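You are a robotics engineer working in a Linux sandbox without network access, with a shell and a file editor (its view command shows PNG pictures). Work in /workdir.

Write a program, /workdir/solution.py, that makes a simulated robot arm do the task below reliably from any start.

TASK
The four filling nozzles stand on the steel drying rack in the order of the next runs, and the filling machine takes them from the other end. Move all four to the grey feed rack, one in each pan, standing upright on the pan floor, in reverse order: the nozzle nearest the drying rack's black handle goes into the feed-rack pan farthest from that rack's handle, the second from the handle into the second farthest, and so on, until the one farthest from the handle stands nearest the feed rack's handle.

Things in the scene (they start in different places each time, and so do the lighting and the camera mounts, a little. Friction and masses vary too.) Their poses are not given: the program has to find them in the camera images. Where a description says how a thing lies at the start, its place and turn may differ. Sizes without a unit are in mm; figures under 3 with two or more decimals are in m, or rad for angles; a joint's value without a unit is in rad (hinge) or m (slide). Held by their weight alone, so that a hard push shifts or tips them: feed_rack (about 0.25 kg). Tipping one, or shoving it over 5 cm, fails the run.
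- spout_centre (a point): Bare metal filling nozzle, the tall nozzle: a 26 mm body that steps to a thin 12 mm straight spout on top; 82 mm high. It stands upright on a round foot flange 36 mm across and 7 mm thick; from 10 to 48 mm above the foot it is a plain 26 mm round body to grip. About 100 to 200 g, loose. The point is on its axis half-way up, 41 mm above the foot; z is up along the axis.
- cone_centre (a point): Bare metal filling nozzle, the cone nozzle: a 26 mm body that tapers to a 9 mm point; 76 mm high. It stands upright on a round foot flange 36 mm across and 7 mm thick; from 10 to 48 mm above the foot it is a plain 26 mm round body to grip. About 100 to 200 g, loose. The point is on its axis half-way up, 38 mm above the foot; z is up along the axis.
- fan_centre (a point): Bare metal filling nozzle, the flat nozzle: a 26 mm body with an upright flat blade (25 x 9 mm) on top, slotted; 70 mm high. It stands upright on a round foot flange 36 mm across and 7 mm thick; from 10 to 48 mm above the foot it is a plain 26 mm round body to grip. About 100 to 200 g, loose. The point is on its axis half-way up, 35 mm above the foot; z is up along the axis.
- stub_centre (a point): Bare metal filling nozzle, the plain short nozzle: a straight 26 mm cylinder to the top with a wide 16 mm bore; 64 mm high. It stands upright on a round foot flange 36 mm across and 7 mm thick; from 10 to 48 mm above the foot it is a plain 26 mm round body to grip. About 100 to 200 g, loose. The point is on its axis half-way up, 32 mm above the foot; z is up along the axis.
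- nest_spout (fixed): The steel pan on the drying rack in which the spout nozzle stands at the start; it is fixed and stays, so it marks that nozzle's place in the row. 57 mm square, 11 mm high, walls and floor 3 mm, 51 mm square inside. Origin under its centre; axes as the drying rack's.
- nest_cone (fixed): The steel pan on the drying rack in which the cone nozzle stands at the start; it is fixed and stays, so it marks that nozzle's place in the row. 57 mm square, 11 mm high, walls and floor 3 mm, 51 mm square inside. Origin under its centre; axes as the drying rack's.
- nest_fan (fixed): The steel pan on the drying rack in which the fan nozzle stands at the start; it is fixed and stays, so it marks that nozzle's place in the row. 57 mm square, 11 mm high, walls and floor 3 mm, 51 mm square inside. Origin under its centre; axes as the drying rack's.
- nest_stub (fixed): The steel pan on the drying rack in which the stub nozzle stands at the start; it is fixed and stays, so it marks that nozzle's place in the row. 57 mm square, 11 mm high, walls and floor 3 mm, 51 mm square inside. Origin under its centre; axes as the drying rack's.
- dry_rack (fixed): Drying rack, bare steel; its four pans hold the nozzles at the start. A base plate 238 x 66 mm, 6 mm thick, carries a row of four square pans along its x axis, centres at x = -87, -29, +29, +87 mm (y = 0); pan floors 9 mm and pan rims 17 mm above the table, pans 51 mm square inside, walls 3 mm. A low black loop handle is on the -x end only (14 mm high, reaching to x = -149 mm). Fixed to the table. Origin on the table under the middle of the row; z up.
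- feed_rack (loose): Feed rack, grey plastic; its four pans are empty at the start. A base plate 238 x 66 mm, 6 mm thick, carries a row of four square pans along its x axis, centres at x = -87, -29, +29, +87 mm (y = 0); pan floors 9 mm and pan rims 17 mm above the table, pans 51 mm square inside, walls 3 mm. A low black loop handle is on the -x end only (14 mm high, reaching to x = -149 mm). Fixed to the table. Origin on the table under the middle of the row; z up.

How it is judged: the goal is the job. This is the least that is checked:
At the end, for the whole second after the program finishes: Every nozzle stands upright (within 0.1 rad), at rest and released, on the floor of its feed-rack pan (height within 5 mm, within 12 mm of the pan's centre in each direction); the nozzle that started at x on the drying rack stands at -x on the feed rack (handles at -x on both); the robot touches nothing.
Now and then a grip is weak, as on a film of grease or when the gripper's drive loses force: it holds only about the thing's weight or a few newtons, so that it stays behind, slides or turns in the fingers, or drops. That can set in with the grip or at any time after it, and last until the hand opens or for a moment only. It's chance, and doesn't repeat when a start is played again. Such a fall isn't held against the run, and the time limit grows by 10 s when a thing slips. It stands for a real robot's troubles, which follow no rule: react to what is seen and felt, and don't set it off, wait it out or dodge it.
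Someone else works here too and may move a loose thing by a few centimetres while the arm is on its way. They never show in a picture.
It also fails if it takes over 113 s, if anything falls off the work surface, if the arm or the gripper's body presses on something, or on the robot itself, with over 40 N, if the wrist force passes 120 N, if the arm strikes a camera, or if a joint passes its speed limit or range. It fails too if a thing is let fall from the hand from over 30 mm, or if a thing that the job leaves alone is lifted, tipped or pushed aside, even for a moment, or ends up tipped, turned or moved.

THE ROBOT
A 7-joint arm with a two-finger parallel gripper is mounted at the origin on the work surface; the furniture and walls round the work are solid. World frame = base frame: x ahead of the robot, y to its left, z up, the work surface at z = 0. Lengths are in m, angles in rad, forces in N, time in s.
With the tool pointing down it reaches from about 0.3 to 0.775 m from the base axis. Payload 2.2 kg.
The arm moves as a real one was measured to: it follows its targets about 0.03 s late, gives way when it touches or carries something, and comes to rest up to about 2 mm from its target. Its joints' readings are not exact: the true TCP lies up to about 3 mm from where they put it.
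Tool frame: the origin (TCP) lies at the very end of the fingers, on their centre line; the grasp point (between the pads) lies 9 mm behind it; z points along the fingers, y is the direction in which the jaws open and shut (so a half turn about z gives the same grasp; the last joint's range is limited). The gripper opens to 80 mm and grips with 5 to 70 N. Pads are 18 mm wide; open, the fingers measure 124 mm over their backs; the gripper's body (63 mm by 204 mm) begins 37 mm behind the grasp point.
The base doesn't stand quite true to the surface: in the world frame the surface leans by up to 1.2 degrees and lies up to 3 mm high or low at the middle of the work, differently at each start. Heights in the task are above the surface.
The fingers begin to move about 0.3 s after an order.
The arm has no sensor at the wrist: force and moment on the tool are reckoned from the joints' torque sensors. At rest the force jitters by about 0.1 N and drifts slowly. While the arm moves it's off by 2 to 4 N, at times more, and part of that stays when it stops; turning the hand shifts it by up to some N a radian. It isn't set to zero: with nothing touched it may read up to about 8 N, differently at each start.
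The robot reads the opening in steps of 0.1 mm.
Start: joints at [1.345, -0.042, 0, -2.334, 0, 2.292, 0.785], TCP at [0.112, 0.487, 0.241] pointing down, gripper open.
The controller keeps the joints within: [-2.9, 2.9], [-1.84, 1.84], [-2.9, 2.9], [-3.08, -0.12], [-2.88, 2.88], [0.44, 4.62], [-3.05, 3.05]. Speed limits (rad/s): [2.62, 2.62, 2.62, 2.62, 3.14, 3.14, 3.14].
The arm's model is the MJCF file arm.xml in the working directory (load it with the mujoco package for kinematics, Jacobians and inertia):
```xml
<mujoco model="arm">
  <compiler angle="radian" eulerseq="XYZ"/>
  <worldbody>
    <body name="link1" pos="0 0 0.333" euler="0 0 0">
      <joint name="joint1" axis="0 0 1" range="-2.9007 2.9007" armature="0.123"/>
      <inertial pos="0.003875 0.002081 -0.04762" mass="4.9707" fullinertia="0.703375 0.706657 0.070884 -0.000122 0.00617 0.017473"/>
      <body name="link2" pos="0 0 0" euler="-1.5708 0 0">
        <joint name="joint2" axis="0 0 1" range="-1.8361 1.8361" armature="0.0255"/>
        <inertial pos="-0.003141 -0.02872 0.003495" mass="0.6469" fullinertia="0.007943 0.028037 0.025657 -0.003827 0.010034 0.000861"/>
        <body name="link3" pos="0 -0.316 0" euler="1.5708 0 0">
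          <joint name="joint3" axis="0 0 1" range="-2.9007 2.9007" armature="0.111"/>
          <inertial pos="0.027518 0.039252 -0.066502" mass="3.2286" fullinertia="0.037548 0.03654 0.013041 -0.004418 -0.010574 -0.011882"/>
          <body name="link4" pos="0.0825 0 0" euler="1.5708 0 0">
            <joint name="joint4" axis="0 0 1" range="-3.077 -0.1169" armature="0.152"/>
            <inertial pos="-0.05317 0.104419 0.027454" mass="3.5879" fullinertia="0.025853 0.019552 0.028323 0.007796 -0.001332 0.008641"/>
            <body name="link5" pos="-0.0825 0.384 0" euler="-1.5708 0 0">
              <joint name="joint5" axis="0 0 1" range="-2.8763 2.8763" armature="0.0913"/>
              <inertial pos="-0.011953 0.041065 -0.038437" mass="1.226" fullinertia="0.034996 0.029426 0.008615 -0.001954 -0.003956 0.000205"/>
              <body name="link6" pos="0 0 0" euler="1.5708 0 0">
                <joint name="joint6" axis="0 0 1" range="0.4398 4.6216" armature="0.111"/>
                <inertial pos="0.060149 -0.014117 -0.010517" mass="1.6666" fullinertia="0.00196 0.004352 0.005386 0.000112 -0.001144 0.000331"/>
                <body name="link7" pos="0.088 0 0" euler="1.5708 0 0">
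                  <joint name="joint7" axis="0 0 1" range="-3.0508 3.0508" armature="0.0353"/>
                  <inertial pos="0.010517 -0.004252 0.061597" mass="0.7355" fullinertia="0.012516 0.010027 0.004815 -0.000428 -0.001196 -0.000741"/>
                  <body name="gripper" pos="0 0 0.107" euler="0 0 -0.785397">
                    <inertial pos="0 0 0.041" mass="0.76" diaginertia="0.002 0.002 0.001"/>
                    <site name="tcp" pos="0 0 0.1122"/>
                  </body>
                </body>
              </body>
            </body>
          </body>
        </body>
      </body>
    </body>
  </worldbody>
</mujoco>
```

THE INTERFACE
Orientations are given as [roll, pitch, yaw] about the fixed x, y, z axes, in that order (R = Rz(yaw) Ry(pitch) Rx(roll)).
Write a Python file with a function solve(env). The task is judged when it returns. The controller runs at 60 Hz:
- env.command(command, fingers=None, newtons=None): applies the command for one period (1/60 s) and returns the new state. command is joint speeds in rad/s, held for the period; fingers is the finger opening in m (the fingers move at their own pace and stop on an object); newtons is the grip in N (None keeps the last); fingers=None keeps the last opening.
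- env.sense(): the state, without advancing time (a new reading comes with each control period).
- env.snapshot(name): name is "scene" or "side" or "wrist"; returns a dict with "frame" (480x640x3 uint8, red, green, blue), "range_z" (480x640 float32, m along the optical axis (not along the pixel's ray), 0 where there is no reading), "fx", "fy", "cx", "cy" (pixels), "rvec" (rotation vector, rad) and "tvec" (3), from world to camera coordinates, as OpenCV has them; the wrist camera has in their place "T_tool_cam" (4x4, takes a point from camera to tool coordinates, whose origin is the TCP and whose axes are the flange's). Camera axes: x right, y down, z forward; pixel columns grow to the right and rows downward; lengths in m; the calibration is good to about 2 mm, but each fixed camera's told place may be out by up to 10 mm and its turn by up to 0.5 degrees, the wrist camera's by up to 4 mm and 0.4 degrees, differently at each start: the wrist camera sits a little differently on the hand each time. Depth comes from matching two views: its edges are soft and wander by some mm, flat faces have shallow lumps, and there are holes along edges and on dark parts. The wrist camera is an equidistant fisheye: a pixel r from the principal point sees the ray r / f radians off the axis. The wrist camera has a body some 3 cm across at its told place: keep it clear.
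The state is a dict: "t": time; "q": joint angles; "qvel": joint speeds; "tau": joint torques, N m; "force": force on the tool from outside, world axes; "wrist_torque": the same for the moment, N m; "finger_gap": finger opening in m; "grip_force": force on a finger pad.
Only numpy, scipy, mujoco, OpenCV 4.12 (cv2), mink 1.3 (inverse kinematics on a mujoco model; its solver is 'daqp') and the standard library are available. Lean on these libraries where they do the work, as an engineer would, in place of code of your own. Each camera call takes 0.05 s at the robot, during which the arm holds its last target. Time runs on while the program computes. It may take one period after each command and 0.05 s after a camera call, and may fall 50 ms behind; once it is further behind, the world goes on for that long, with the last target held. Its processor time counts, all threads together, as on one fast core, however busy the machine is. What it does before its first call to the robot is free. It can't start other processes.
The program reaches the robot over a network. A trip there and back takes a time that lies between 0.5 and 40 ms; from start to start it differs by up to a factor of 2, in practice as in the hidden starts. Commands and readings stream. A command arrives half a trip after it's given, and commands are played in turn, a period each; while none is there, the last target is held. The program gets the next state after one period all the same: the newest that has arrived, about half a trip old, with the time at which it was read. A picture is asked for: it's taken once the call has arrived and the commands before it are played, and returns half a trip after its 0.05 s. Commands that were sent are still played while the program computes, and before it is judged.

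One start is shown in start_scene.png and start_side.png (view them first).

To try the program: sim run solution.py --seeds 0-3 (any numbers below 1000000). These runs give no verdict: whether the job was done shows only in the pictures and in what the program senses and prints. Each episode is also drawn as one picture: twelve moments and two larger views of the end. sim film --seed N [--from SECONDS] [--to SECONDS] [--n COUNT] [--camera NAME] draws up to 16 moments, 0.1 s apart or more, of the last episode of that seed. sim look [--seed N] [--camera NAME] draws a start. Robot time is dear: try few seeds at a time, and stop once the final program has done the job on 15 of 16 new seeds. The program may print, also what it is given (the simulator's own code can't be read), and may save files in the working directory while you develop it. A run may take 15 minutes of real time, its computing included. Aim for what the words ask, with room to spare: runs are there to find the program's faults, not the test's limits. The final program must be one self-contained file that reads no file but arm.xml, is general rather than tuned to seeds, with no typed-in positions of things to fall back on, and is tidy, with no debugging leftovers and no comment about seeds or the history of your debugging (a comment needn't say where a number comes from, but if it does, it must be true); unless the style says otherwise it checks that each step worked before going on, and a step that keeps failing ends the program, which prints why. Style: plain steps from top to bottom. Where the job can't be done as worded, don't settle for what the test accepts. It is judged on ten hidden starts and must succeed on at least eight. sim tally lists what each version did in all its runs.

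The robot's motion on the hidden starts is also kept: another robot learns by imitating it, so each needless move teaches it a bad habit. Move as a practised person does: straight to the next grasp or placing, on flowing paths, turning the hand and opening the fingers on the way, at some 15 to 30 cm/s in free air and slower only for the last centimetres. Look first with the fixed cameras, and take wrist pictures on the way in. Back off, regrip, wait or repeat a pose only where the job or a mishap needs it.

View /workdir/start_scene.png

View /workdir/start_side.png

```bash
cd /workdir; ls -la; sim --help; sim run --help; sim look --help; sim film --help; nproc; python -V
```

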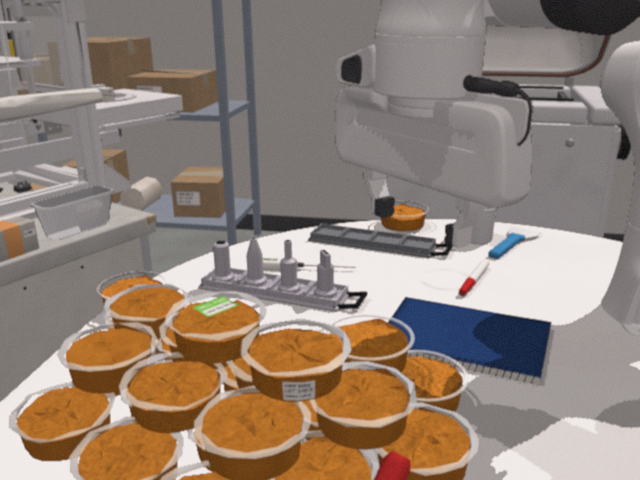

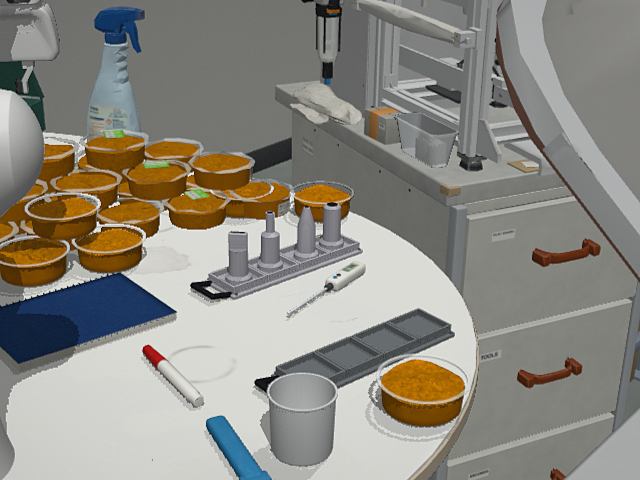

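```text
total 940
drwxr-xr-x  3 agent agent   4096 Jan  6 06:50 .
drwxr-xr-x 23 root  root    4096 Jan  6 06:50 ..
-rw-r--r--  1 agent agent   2539 Jan  1  1970 arm.xml
drwxr-xr-x  2 agent agent   4096 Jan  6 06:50 pics
-rw-r--r--  1 agent agent 491312 Jan  1  1970 start_scene.png
-rw-r--r--  1 agent agent 450891 Jan  1  1970 start_side.png
usage: sim [-h] {run,look,film,tally} ...

positional arguments:
  {run,look,film,tally}

options:
  -h, --help            show this help message and exit
usage: sim run [-h] [--seeds SEEDS] [--film] program

positional arguments:
  program

options:
  -h, --help     show this help message and exit
  --seeds SEEDS
  --film
usage: sim look [-h] [--seed SEED] [--camera CAMERA]

options:
  -h, --help       show this help message and exit
  --seed SEED
  --camera CAMERA
usage: sim film [-h] [--seed SEED] [--from START] [--to STOP] [--n N]
                [--camera CAMERA]

options:
  -h, --help       show this help message and exit
  --seed SEED
  --from START
  --to STOP
  --n N
  --camera CAMERA
4
Python 3.13.15
```

```bash
cd /workdir; mkdir -p data; cat > grab.py <<'E'
import pickle, time, numpy as np
def solve(env):
    s=env.sense()
    d={n:env.snapshot(n) for n in ("scene","side","wrist")}
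    d['state']=s
    fn='data/start_%d.pkl'%time.time_ns()
    pickle.dump(d,open(fn,'wb'))
    print(fn,s)
    for n in ("scene","side","wrist"): print(n,{k:v for k,v in d[n].items() if k not in('frame','range_z')})
E
sim run grab.py --seeds 0-5 | cut -c1-400 | head -60; ls data pics
```

```text
seed 0: ran (1.52 s)
  peaks (forces smoothed over 0.04 s; joint_speed as a share of its limit): {'wrist_N': 0.04, 'joint_speed': 0.0}
  printed:
    data/start_1799218270035778247.pkl {'t': 0.0, 'q': array([ 1.34489866e+00, -4.27843092e-02,  1.02708492e-04, -2.33617121e+00,
           -6.54050612e-06,  2.29225917e+00,  7.85402568e-01]), 'qvel': array([-0.0012534 , -0.00032326, -0.00101569, -0.00023991,  0.00030964,
            0.00155027,  0.00043529]), 'tau': array([  1.16989966, -29.30496397,   1.1108138 ,  21.96159224,
             0.84147819,   1.93192389,  -0.28433865]), 'force': array([ 2.93654405,  3.503609  , -5.73200529]), 'wrist_torque': array([ 0.46126019, -0.74398817, -0.22077778]), 'grip_force': 0.0, 'finger_gap': 0.080556}
    scene {'fx': 623.7508317203217, 'fy': 623.7508317203217, 'cx': 319.213740056997, 'cy': 242.00726907884922, 'rvec': array([ 0.75640421, -2.18990037,  1.45882437]), 'tvec': array([0.48538949, 0.09176699, 0.92437   ])}
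    side {'fx': 996.0280304222866, 'fy': 996.0280304222866, 'cx': 328.3083165944252, 'cy': 240.2239025415885, 'rvec': array([ 1.93148915, -0.4239322 ,  0.2395887 ]), 'tvec': array([-0.35306699,  0.21680222,  0.9869423 ])}
    wrist {'fx': 392.5028379127802, 'fy': 392.5028379127802, 'cx': 320.940992368759, 'cy': 244.5578261823875, 'T_tool_cam': array([[ 9.01263054e-04, -9.38039044e-01, -3.46528411e-01,
             7.46379510e-02],
           [ 9.99999574e-01,  7.76210477e-04,  4.99661589e-04,
             1.93126908e-02],
           [-1.99723096e-04, -3.46528713e-01,  9.38039344e-01,
            -9.29039782e-02],
           [ 0.00000000e+00,  0.00000000e+00,  0.00000000e+00,
             1.00000000e+00]])}
seed 1: ran (1.55 s)
  peaks (forces smoothed over 0.04 s; joint_speed as a share of its limit): {'wrist_N': 0.04, 'joint_speed': 0.0}
  printed:
    data/start_1799218270468559406.pkl {'t': 0.0, 'q': array([ 1.34489730e+00, -4.27765155e-02,  1.06685097e-04, -2.33616797e+00,
           -4.59503763e-06,  2.29225922e+00,  7.85399384e-01]), 'qvel': array([-0.00112522,  0.00014446,  0.00145287,  0.0011764 ,  0.00104745,
            0.0016138 ,  0.00044586]), 'tau': array([  0.25731386, -27.52934333,   0.21714634,  23.82398139,
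             0.37652475,   3.39968611,  -0.26408299]), 'force': array([-0.06960148, -4.86618907, -1.51925069]), 'wrist_torque': array([-0.22870937,  0.05098587, -0.19116274]), 'grip_force': 0.0, 'finger_gap': 0.080556}
    scene {'fx': 623.7508317203217, 'fy': 623.7508317203217, 'cx': 319.213740056997, 'cy': 242.00726907884922, 'rvec': array([ 0.83226369, -2.17197027,  1.46302985]), 'tvec': array([0.53678422, 0.11007486, 0.91427693])}
    side {'fx': 996.0280304222866, 'fy': 996.0280304222866, 'cx': 328.3083165944252, 'cy': 240.2239025415885, 'rvec': array([ 1.98609311, -0.42065532,  0.22733864]), 'tvec': array([-0.3659173 ,  0.2085908 ,  0.99915843])}
    wrist {'fx': 392.5028379127802, 'fy': 392.5028379127802, 'cx': 320.940992368759, 'cy': 244.5578261823875, 'T_tool_cam': array([[ 9.01263054e-04, -9.38039044e-01, -3.46528411e-01,
             7.46383113e-02],
           [ 9.99999574e-01,  7.76210477e-04,  4.99661589e-04,
             1.93152670e-02],
           [-1.99723096e-04, -3.46528713e-01,  9.38039344e-01,
            -9.29099916e-02],
           [ 0.00000000e+00,  0.00000000e+00,  0.00000000e+00,
             1.00000000e+00]])}
seed 2: ran (1.53 s)
  peaks (forces smoothed over 0.04 s; joint_speed as a share of its limit): {'wrist_N': 0.03, 'joint_speed': 0.0}
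  printed:
    data/start_1799218270492492317.pkl {'t': 0.0, 'q': array([ 1.34490249e+00, -4.27839683e-02,  1.01582067e-04, -2.33617184e+00,
           -8.45905772e-06,  2.29226527e+00,  7.85400235e-01]), 'qvel': array([ 7.96534332e-04,  1.58202615e-04,  6.45442573e-04, -1.14285381e-03,
            6.53494768e-04,  7.28287504e-04,  4.24669863e-05]), 'tau': array([ 5.70223052e-03, -2.96384686e+01, -1.50568740e-02,  2.37101266e+01,
            1.36965403e-01,  2.94812474e+00, -1.24789776e-01]), 'force': array([-0.23869401, -0.59959839, -5.32518719]), 'wrist_torque': array([ 0.15558635,  0.38406797, -0.05344728]), 'grip_force': 0.0, 'finger_gap': 0.080556}
    scene {'fx': 623.7508317203217, 'fy': 623.7508317203217, 'cx': 319.213740056997, 'cy': 242.00726907884922, 'rvec': array([ 0.80517057, -2.181387  ,  1.45148409]), 'tvec': array([0.49508972, 0.096674  , 0.9221764 ])}
    side {'fx': 996.0280304222866, 'fy': 996.0280304222866, 'cx': 328.3083165944252, 'cy': 240.2239025415885, 'rvec': array([ 1.92622903, -0.40010956,  0.2433528 ]), 'tvec': array([-0.36745078,  0.23495694,  0.98442604])}
    wrist {'fx': 392.5028379127802, 'fy': 392.5028379127802, 'cx': 320.940992368759, 'cy': 244.5578261823875, 'T_tool_cam': array([[ 9.01263054e-04, -9.38039044e-01, -3.46528411e-01,
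             7.46327996e-02],
           [ 9.99999574e-01,  7.76210477e-04,  4.99661589e-04,
             1.93215101e-02],
           [-1.99723096e-04, -3.46528713e-01,  9.38039344e-01,
            -9.29190590e-02],
           [ 0.00000000e+00,  0.00000000e+00,  0.00000000e+00,
             1.00000000e+00]])}
seed 3: ran (1.53 s)
  peaks (forces smoothed over 0.04 s; joint_speed as a share of its limit): {'wrist_N': 0.03, 'joint_speed': 0.0}
  printed:
    data/start_1799218270010329791.pkl {'t': 0.0, 'q': array([ 1.34490113e+00, -4.27826424e-02,  1.04273718e-04, -2.33617127e+00,
           -6.15659697e-06,  2.29226338e+00,  7.85401033e-01]), 'qvel': array([ 2.07472307e-04,  6.29274054e-04, -2.46674985e-04, -6.33598814e-04,
            2.63948780e-05, -8.34803529e-04, -7.30013325e-05]), 'tau': array([  1.46203524, -25.71841731,   1.43053271,  19.77695224,
             0.57119141,   1.96135084,  -0.12902592]), 'force': array([2.11770079, 1.00440301, 2.17621999]), 'wrist_torque': array([ 0.14171628, -0.17893769, -0.06976573]), 'grip_force': 0.0, 'finger_gap': 0.080556}
    scene {'fx': 623.7508317203217, 'fy': 623.7508317203217, 'cx': 319.213740056997, 'cy': 242.00726907884922, 'rvec': array([ 0.82358245, -2.14576446,  1.48393296]), 'tvec': array([0.51453214, 0.11821773, 0.91853192])}
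    side {'fx': 996.0280304222866, 'fy': 996.0280304222866, 'cx': 328.3083165944252, 'cy': 240.2239025415885, 'rvec': array([ 1.96231801, -0.36311285,  0.30125399]), 'tvec': array([-0.36985854,  0.18310537,  0.9883087 ])}
data:
start_1799218270010329791.pkl
start_1799218270035778247.pkl
start_1799218270468559406.pkl
start_1799218270492492317.pkl
start_1799218284166984856.pkl
start_1799218285306663852.pkl

pics:
```

```bash
cd /workdir; cat > v.py <<'E'
import pickle,glob,numpy as np,cv2
fs=sorted(glob.glob('data/start_*.pkl'))
rows=[]
for f in fs:
    d=pickle.load(open(f,'rb'))
    rows.append(np.hstack([d[n]['frame'] for n in('scene','side','wrist')]))
    for n in('scene','side'):
        R=cv2.Rodrigues(d[n]['rvec'])[0]; print(n,-R.T@d[n]['tvec'])
cv2.imwrite('a.png',np.vstack(rows[:3])[...,::-1]);cv2.imwrite('b.png',np.vstack(rows[3:])[...,::-1])
E
python v.py; ls -R . | head -40
```

View /workdir/a.png

View /workdir/b.png

```text
scene [-0.16064449  0.95300434  0.43404575]
side [-0.0036495  -0.90003503  0.58051756]
scene [-0.15668759  0.93510248  0.44667258]
side [ 0.0087173  -0.90440041  0.57244956]
scene [-0.13166751  0.960062    0.44396024]
side [ 0.03632538 -0.89271489  0.61438078]
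scene [-0.16435105  0.93679416  0.44752032]
side [ 0.03031398 -0.90419344  0.58381055]
scene [-0.14786766  0.96263543  0.44758862]
side [ 0.03518263 -0.91399804  0.57375716]
scene [-0.1404051   0.96676801  0.46757986]
side [ 0.02226295 -0.89132588  0.61882182]
.:
a.png
arm.xml
b.png
data
grab.py
pics
start_scene.png
start_side.png
v.py

./data:
start_1799218270010329791.pkl
start_1799218270035778247.pkl
start_1799218270468559406.pkl
start_1799218270492492317.pkl
start_1799218284166984856.pkl
start_1799218285306663852.pkl

./pics:
```

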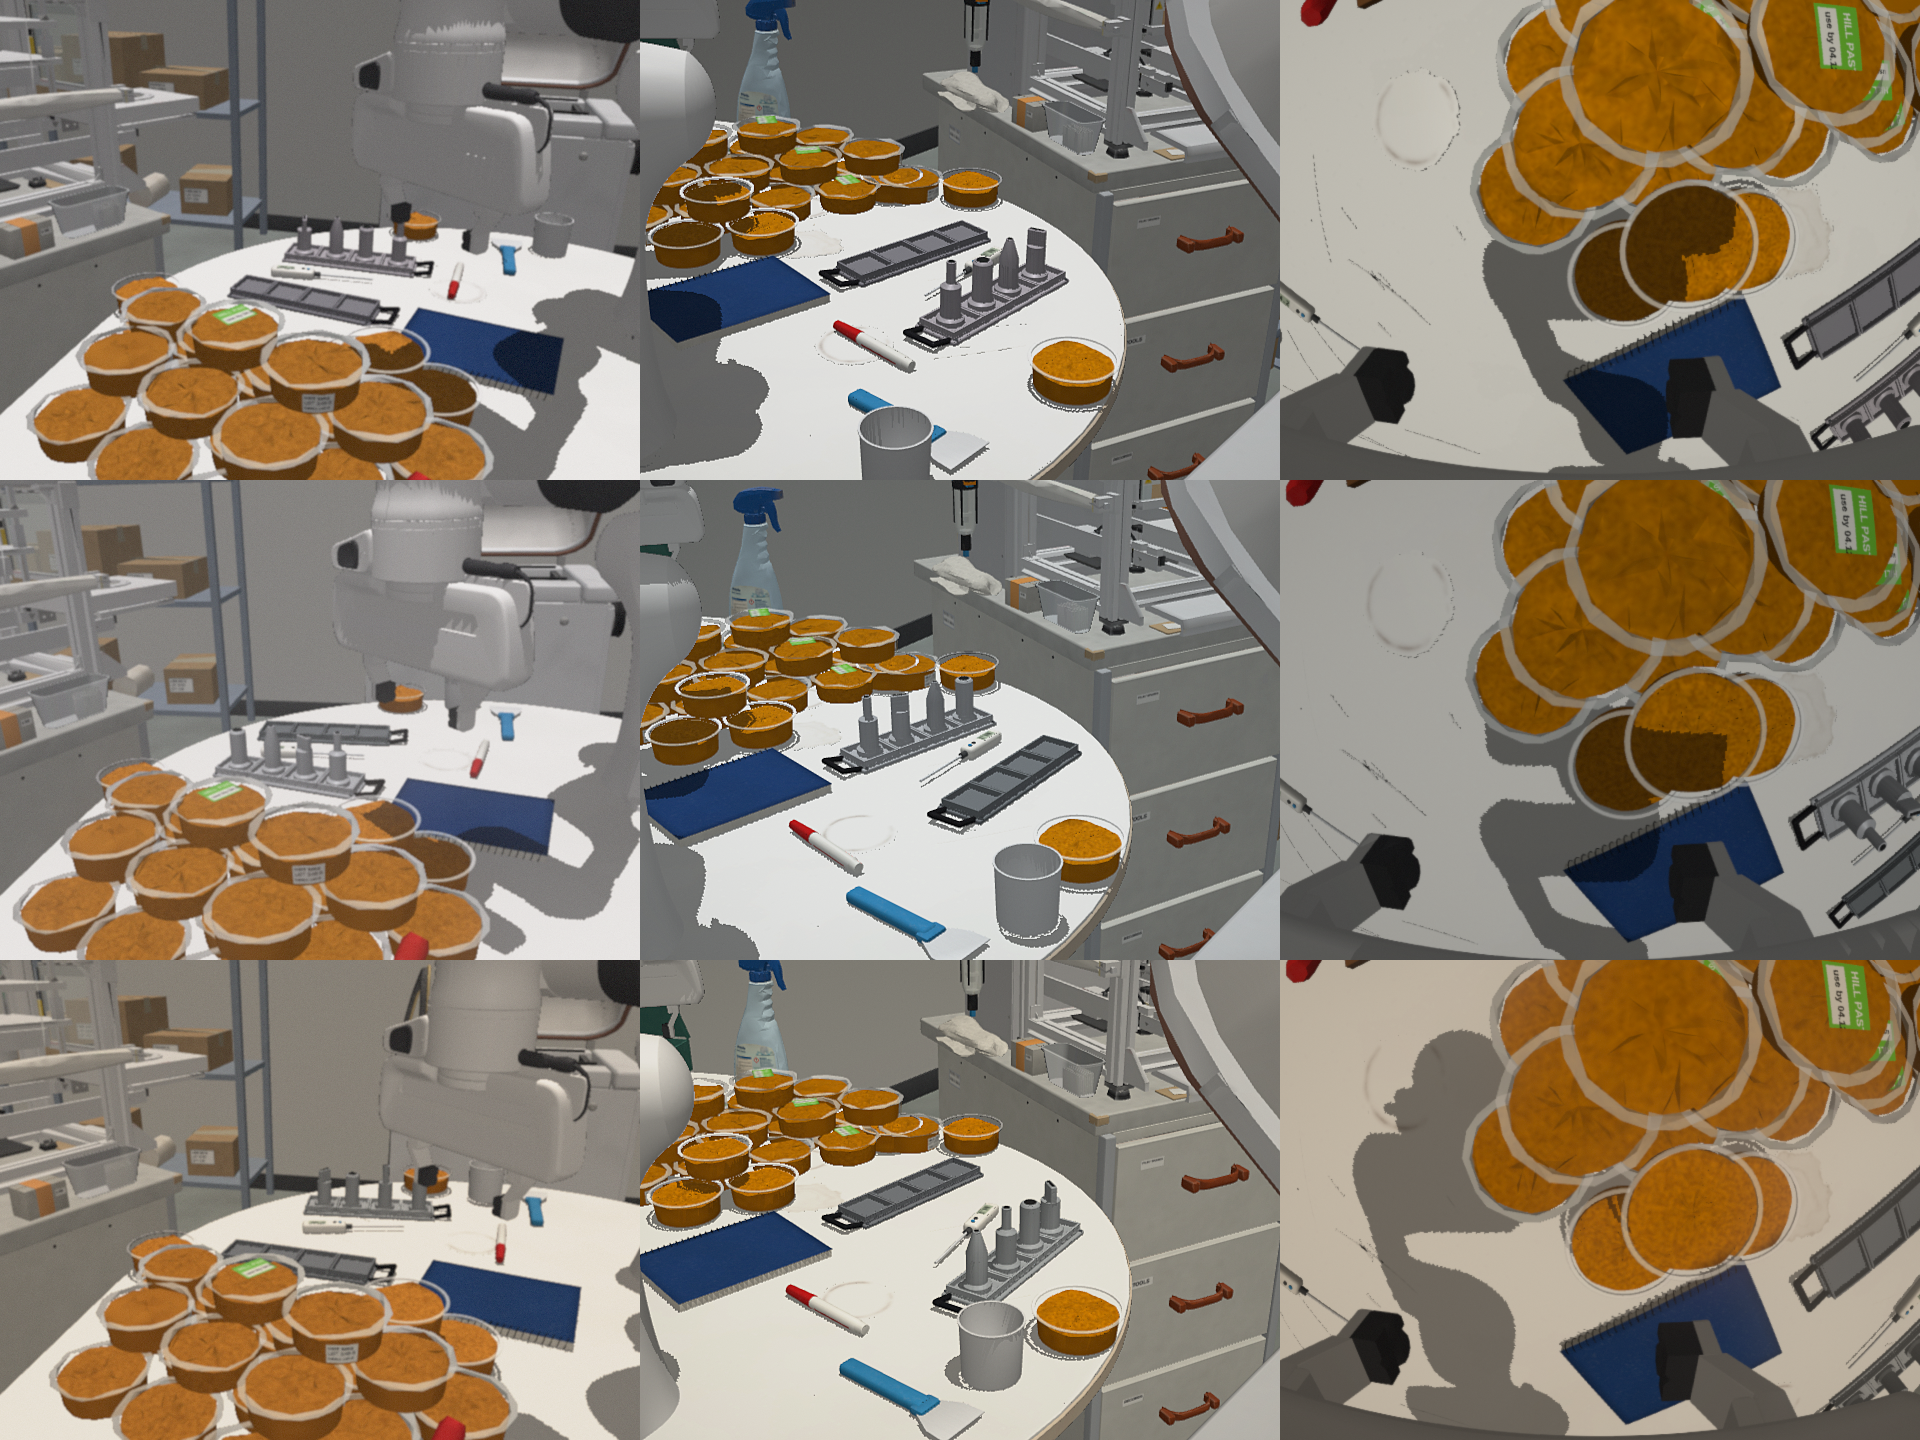

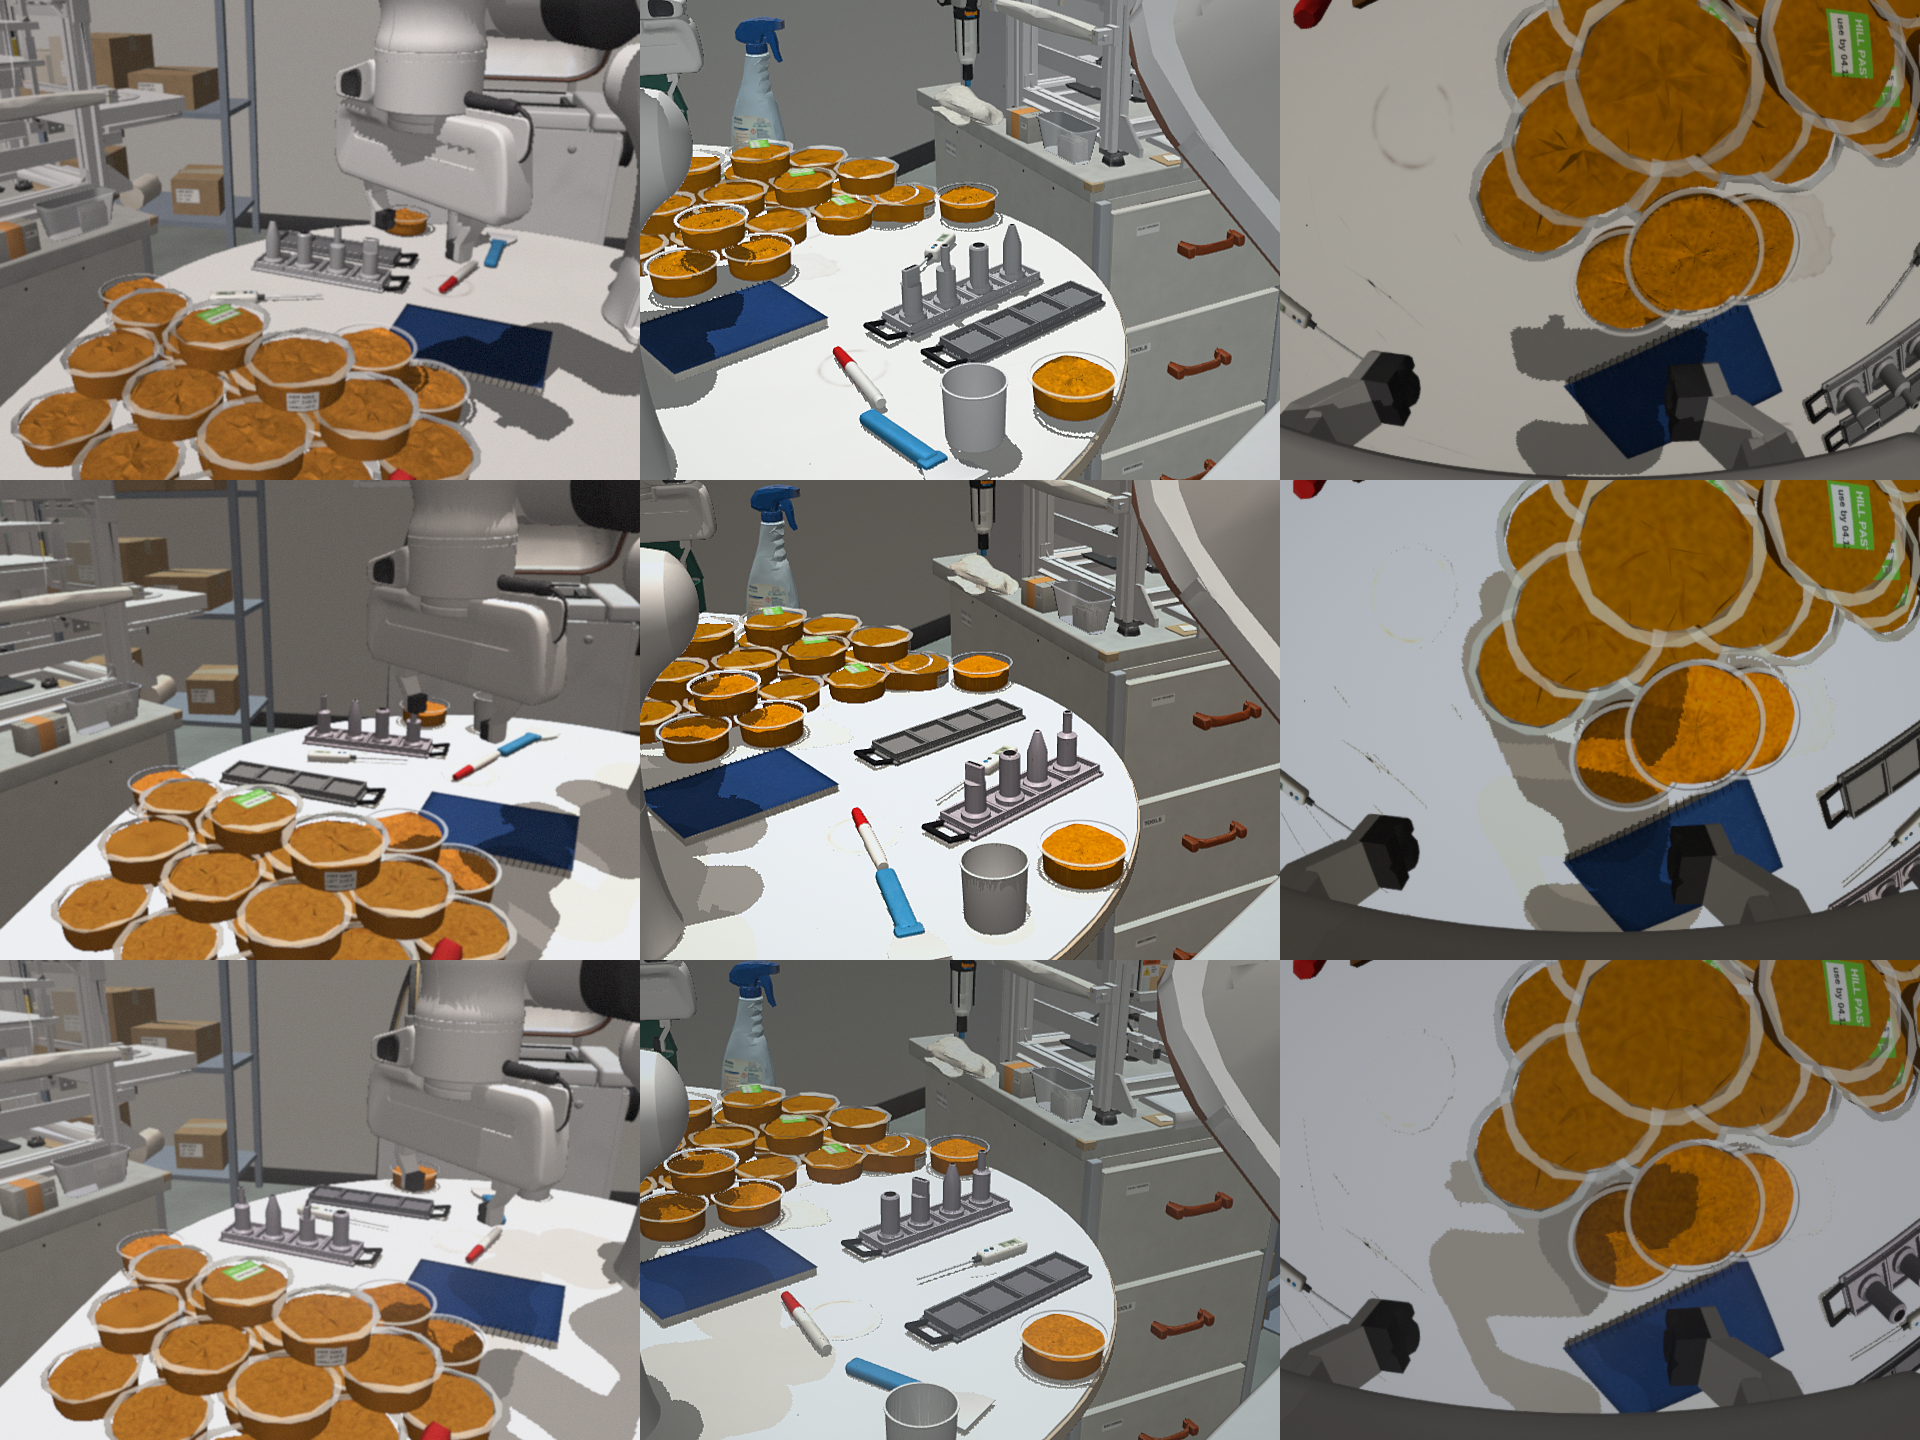

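```bash
cd /workdir; cat > v2.py <<'E'
import pickle,glob,numpy as np,cv2
fs=sorted(glob.glob('data/start_*.pkl'))
def cloud(s):
    v,u=np.mgrid[:480,:640]; z=s['range_z']
    P=np.stack([(u-s['cx'])/s['fx']*z,(v-s['cy'])/s['fy']*z,z],-1)
    R=cv2.Rodrigues(s['rvec'])[0]
    return (P-s['tvec'])@R, z>0
def col(h,ok): 
    c=cv2.applyColorMap(np.clip((h+.01)/.06*255,0,255).astype('u1'),cv2.COLORMAP_TURBO); c[~ok]=0; return c
rows=[]
for f in fs[:3]:
    d=pickle.load(open(f,'rb'));r=[]
    for n in('scene','side'):
        P,ok=cloud(d[n]); r.append(col(P[...,2],ok))
    m=ok&(P[...,2]>-.03)&(P[...,2]<.2); p=P[m]; c=d['side']['frame'][m]
    im=np.zeros((480,640,3),'u1'); i=((0.4-p[:,1])/.002).astype(int); j=((p[:,0]+.1)/.002).astype(int)
    o=np.argsort(p[:,2]); o=o[(i[o]>=0)&(i[o]<480)&(j[o]>=0)&(j[o]<640)]
    im[i[o],j[o]]=col(p[:,2:3],np.ones((len(p),1),bool))[o,0]
    r.append(im); rows.append(np.hstack(r))
cv2.imwrite('a.png',np.vstack(rows))
E
python v2.py
```

View /workdir/a.png

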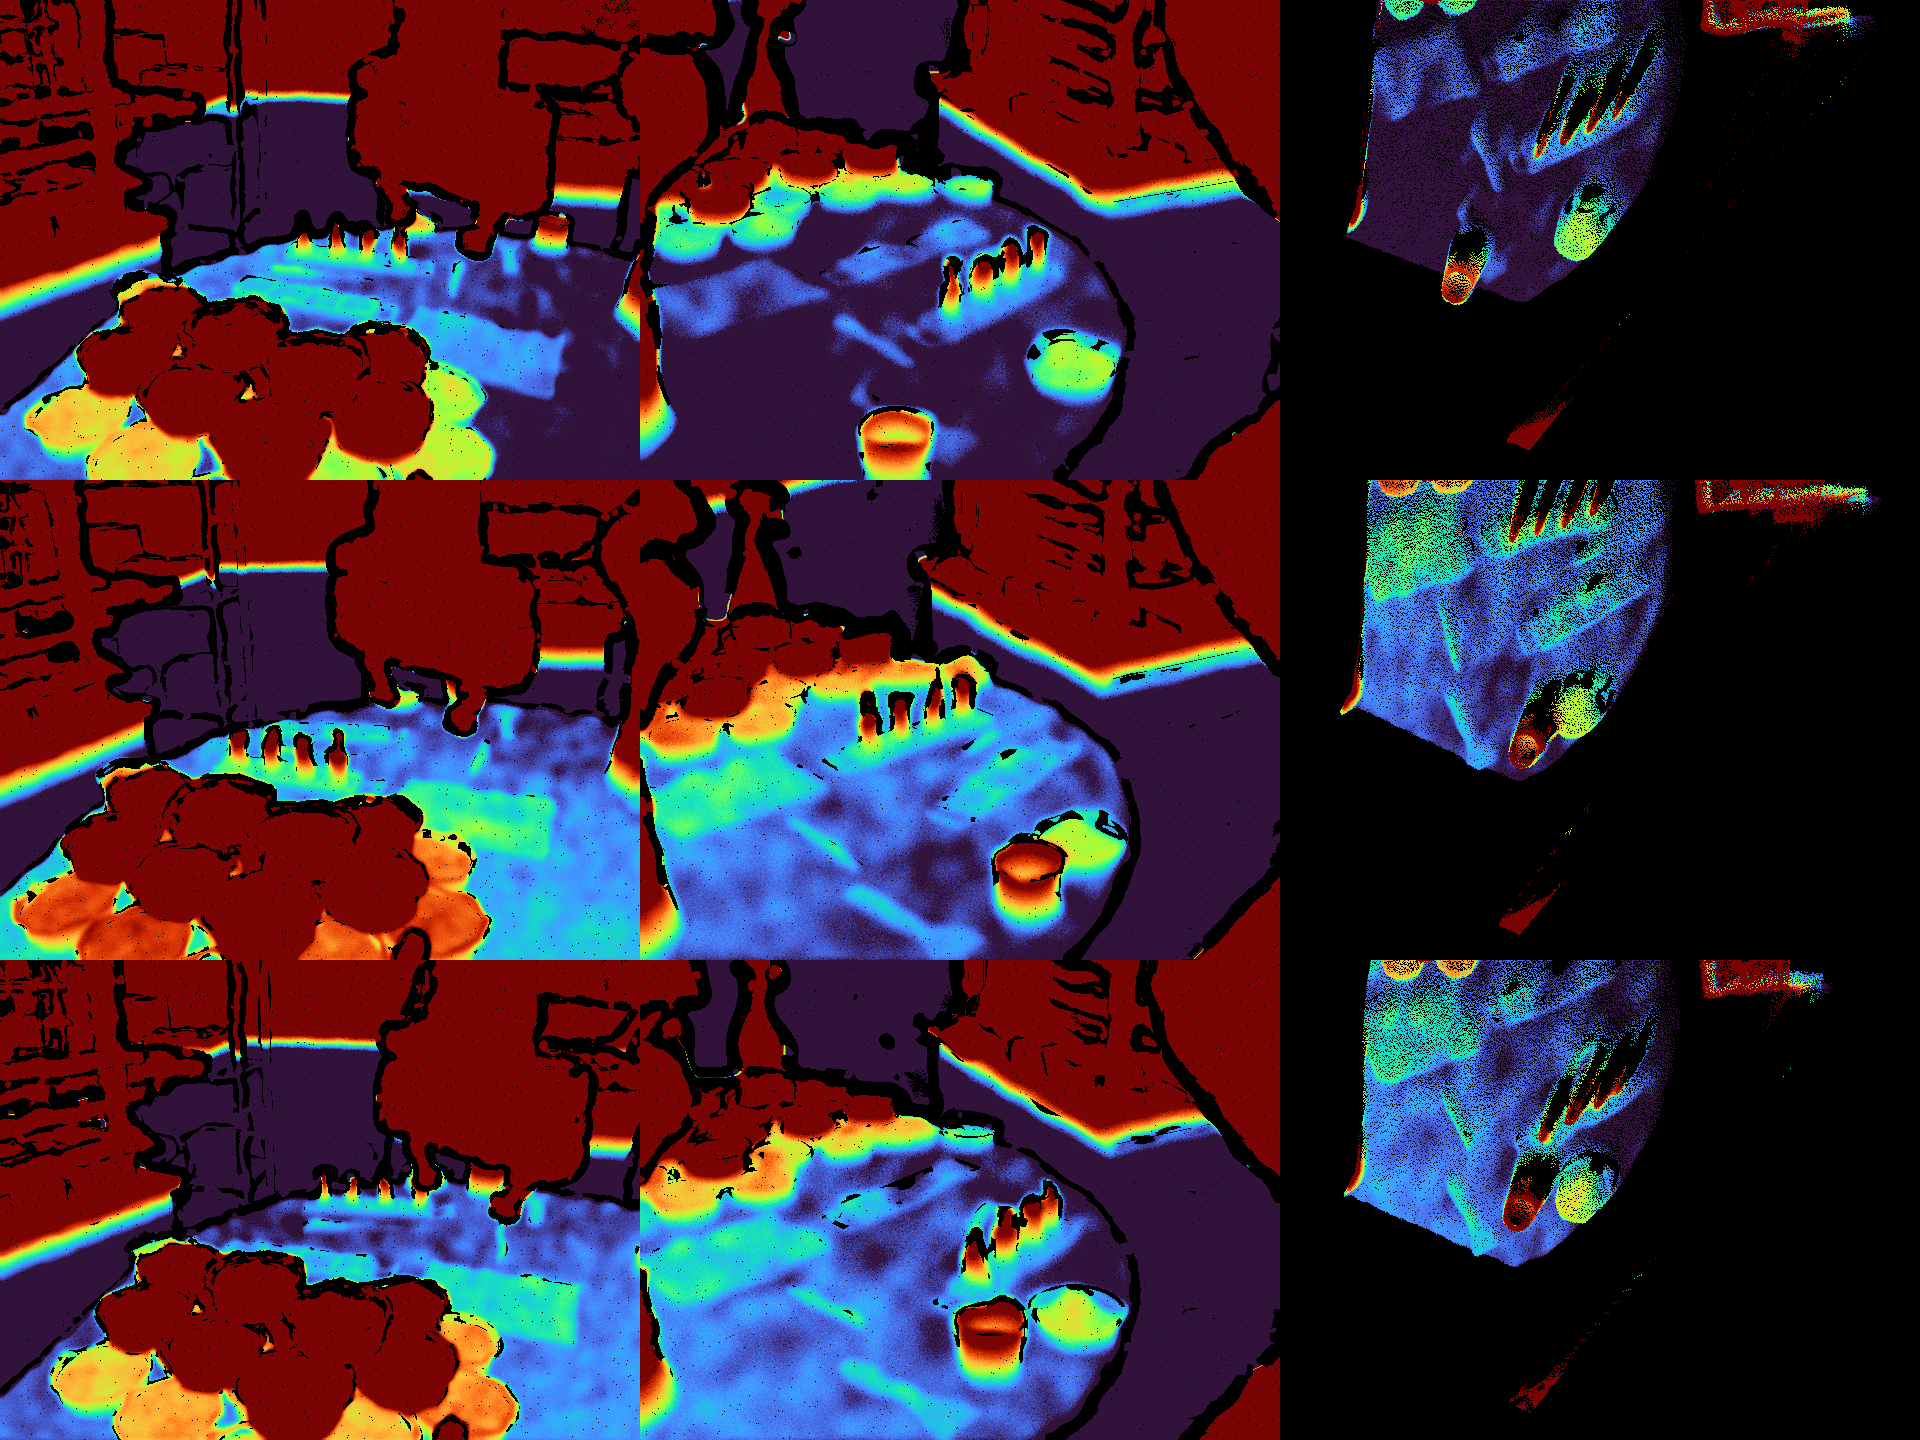

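```bash
cd /workdir; cat > v3.py <<'E'
import pickle,glob,numpy as np,cv2
fs=sorted(glob.glob('data/start_*.pkl'))
def cloud(s):
    v,u=np.mgrid[:480,:640]; z=s['range_z']
    P=np.stack([(u-s['cx'])/s['fx']*z,(v-s['cy'])/s['fy']*z,z],-1)
    R=cv2.Rodrigues(s['rvec'])[0]
    return (P-s['tvec'])@R, z>0
ims=[]
for f in fs:
  d=pickle.load(open(f,'rb'))
  for n in ('side','scene'):
    s=d[n];P,ok=cloud(s); p=P[ok&(abs(P[...,2])<.03)&(np.hypot(P[...,0],P[...,1])<.75)][::7]
    A=np.c_[p[:,:2],np.ones(len(p))]; w=np.ones(len(p),bool)
    for t in(.012,.008,.005,.004,.004,.004):
        c=np.linalg.lstsq(A[w],p[w,2],rcond=None)[0]; w=abs(A@c-p[:,2])<t
    print(n,c.round(4),c@[.45,0,1])
    X,Y=np.meshgrid(np.arange(480)*.0012+.2,.28-np.arange(480)*.0012)
    Q=np.stack([X,Y,c[0]*X+c[1]*Y+c[2]+.01],-1)@cv2.Rodrigues(s['rvec'])[0].T+s['tvec']
    ims.append(cv2.remap(s['frame'],(Q[...,0]/Q[...,2]*s['fx']+s['cx']).astype('f4'),(Q[...,1]/Q[...,2]*s['fy']+s['cy']).astype('f4'),1))
cv2.imwrite('a.png',np.vstack([np.hstack(ims[i:i+4]) for i in(0,4,8)])[...,::-1])
d=pickle.load(open(fs[4],'rb'))
cv2.imwrite('b.png',cv2.resize(d['side']['frame'][200:380,260:500,::-1],None,fx=6,fy=6,interpolation=cv2.INTER_CUBIC))
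E
python v3.py
```

View /workdir/a.png

View /workdir/b.png

```text
side [ 0.0231  0.0124 -0.0211] -0.010737093644409154
scene [ 0.0352  0.0103 -0.0161] -0.0002577628302787016
side [-0.0108  0.0276 -0.0014] -0.006277871771889522
scene [ 0.0019  0.0244 -0.0041] -0.0032188557842497854
side [-0.0207  0.003   0.0035] -0.005745744210885199
scene [-0.0094  0.0096 -0.0019] -0.00615996969569669
side [ 0.0102  0.0267 -0.0014] 0.0031842634120620387
scene [ 0.0053  0.0245 -0.0186] -0.016169312556770614
side [0.0036 0.0263 0.0003] 0.0019309523108205855
scene [ 0.0054  0.0189 -0.0038] -0.0013606831025279038
side [-0.0131  0.0047  0.0075] 0.001617605977204028
scene [-0.01   -0.0017  0.0144] 0.009927787466784306
```

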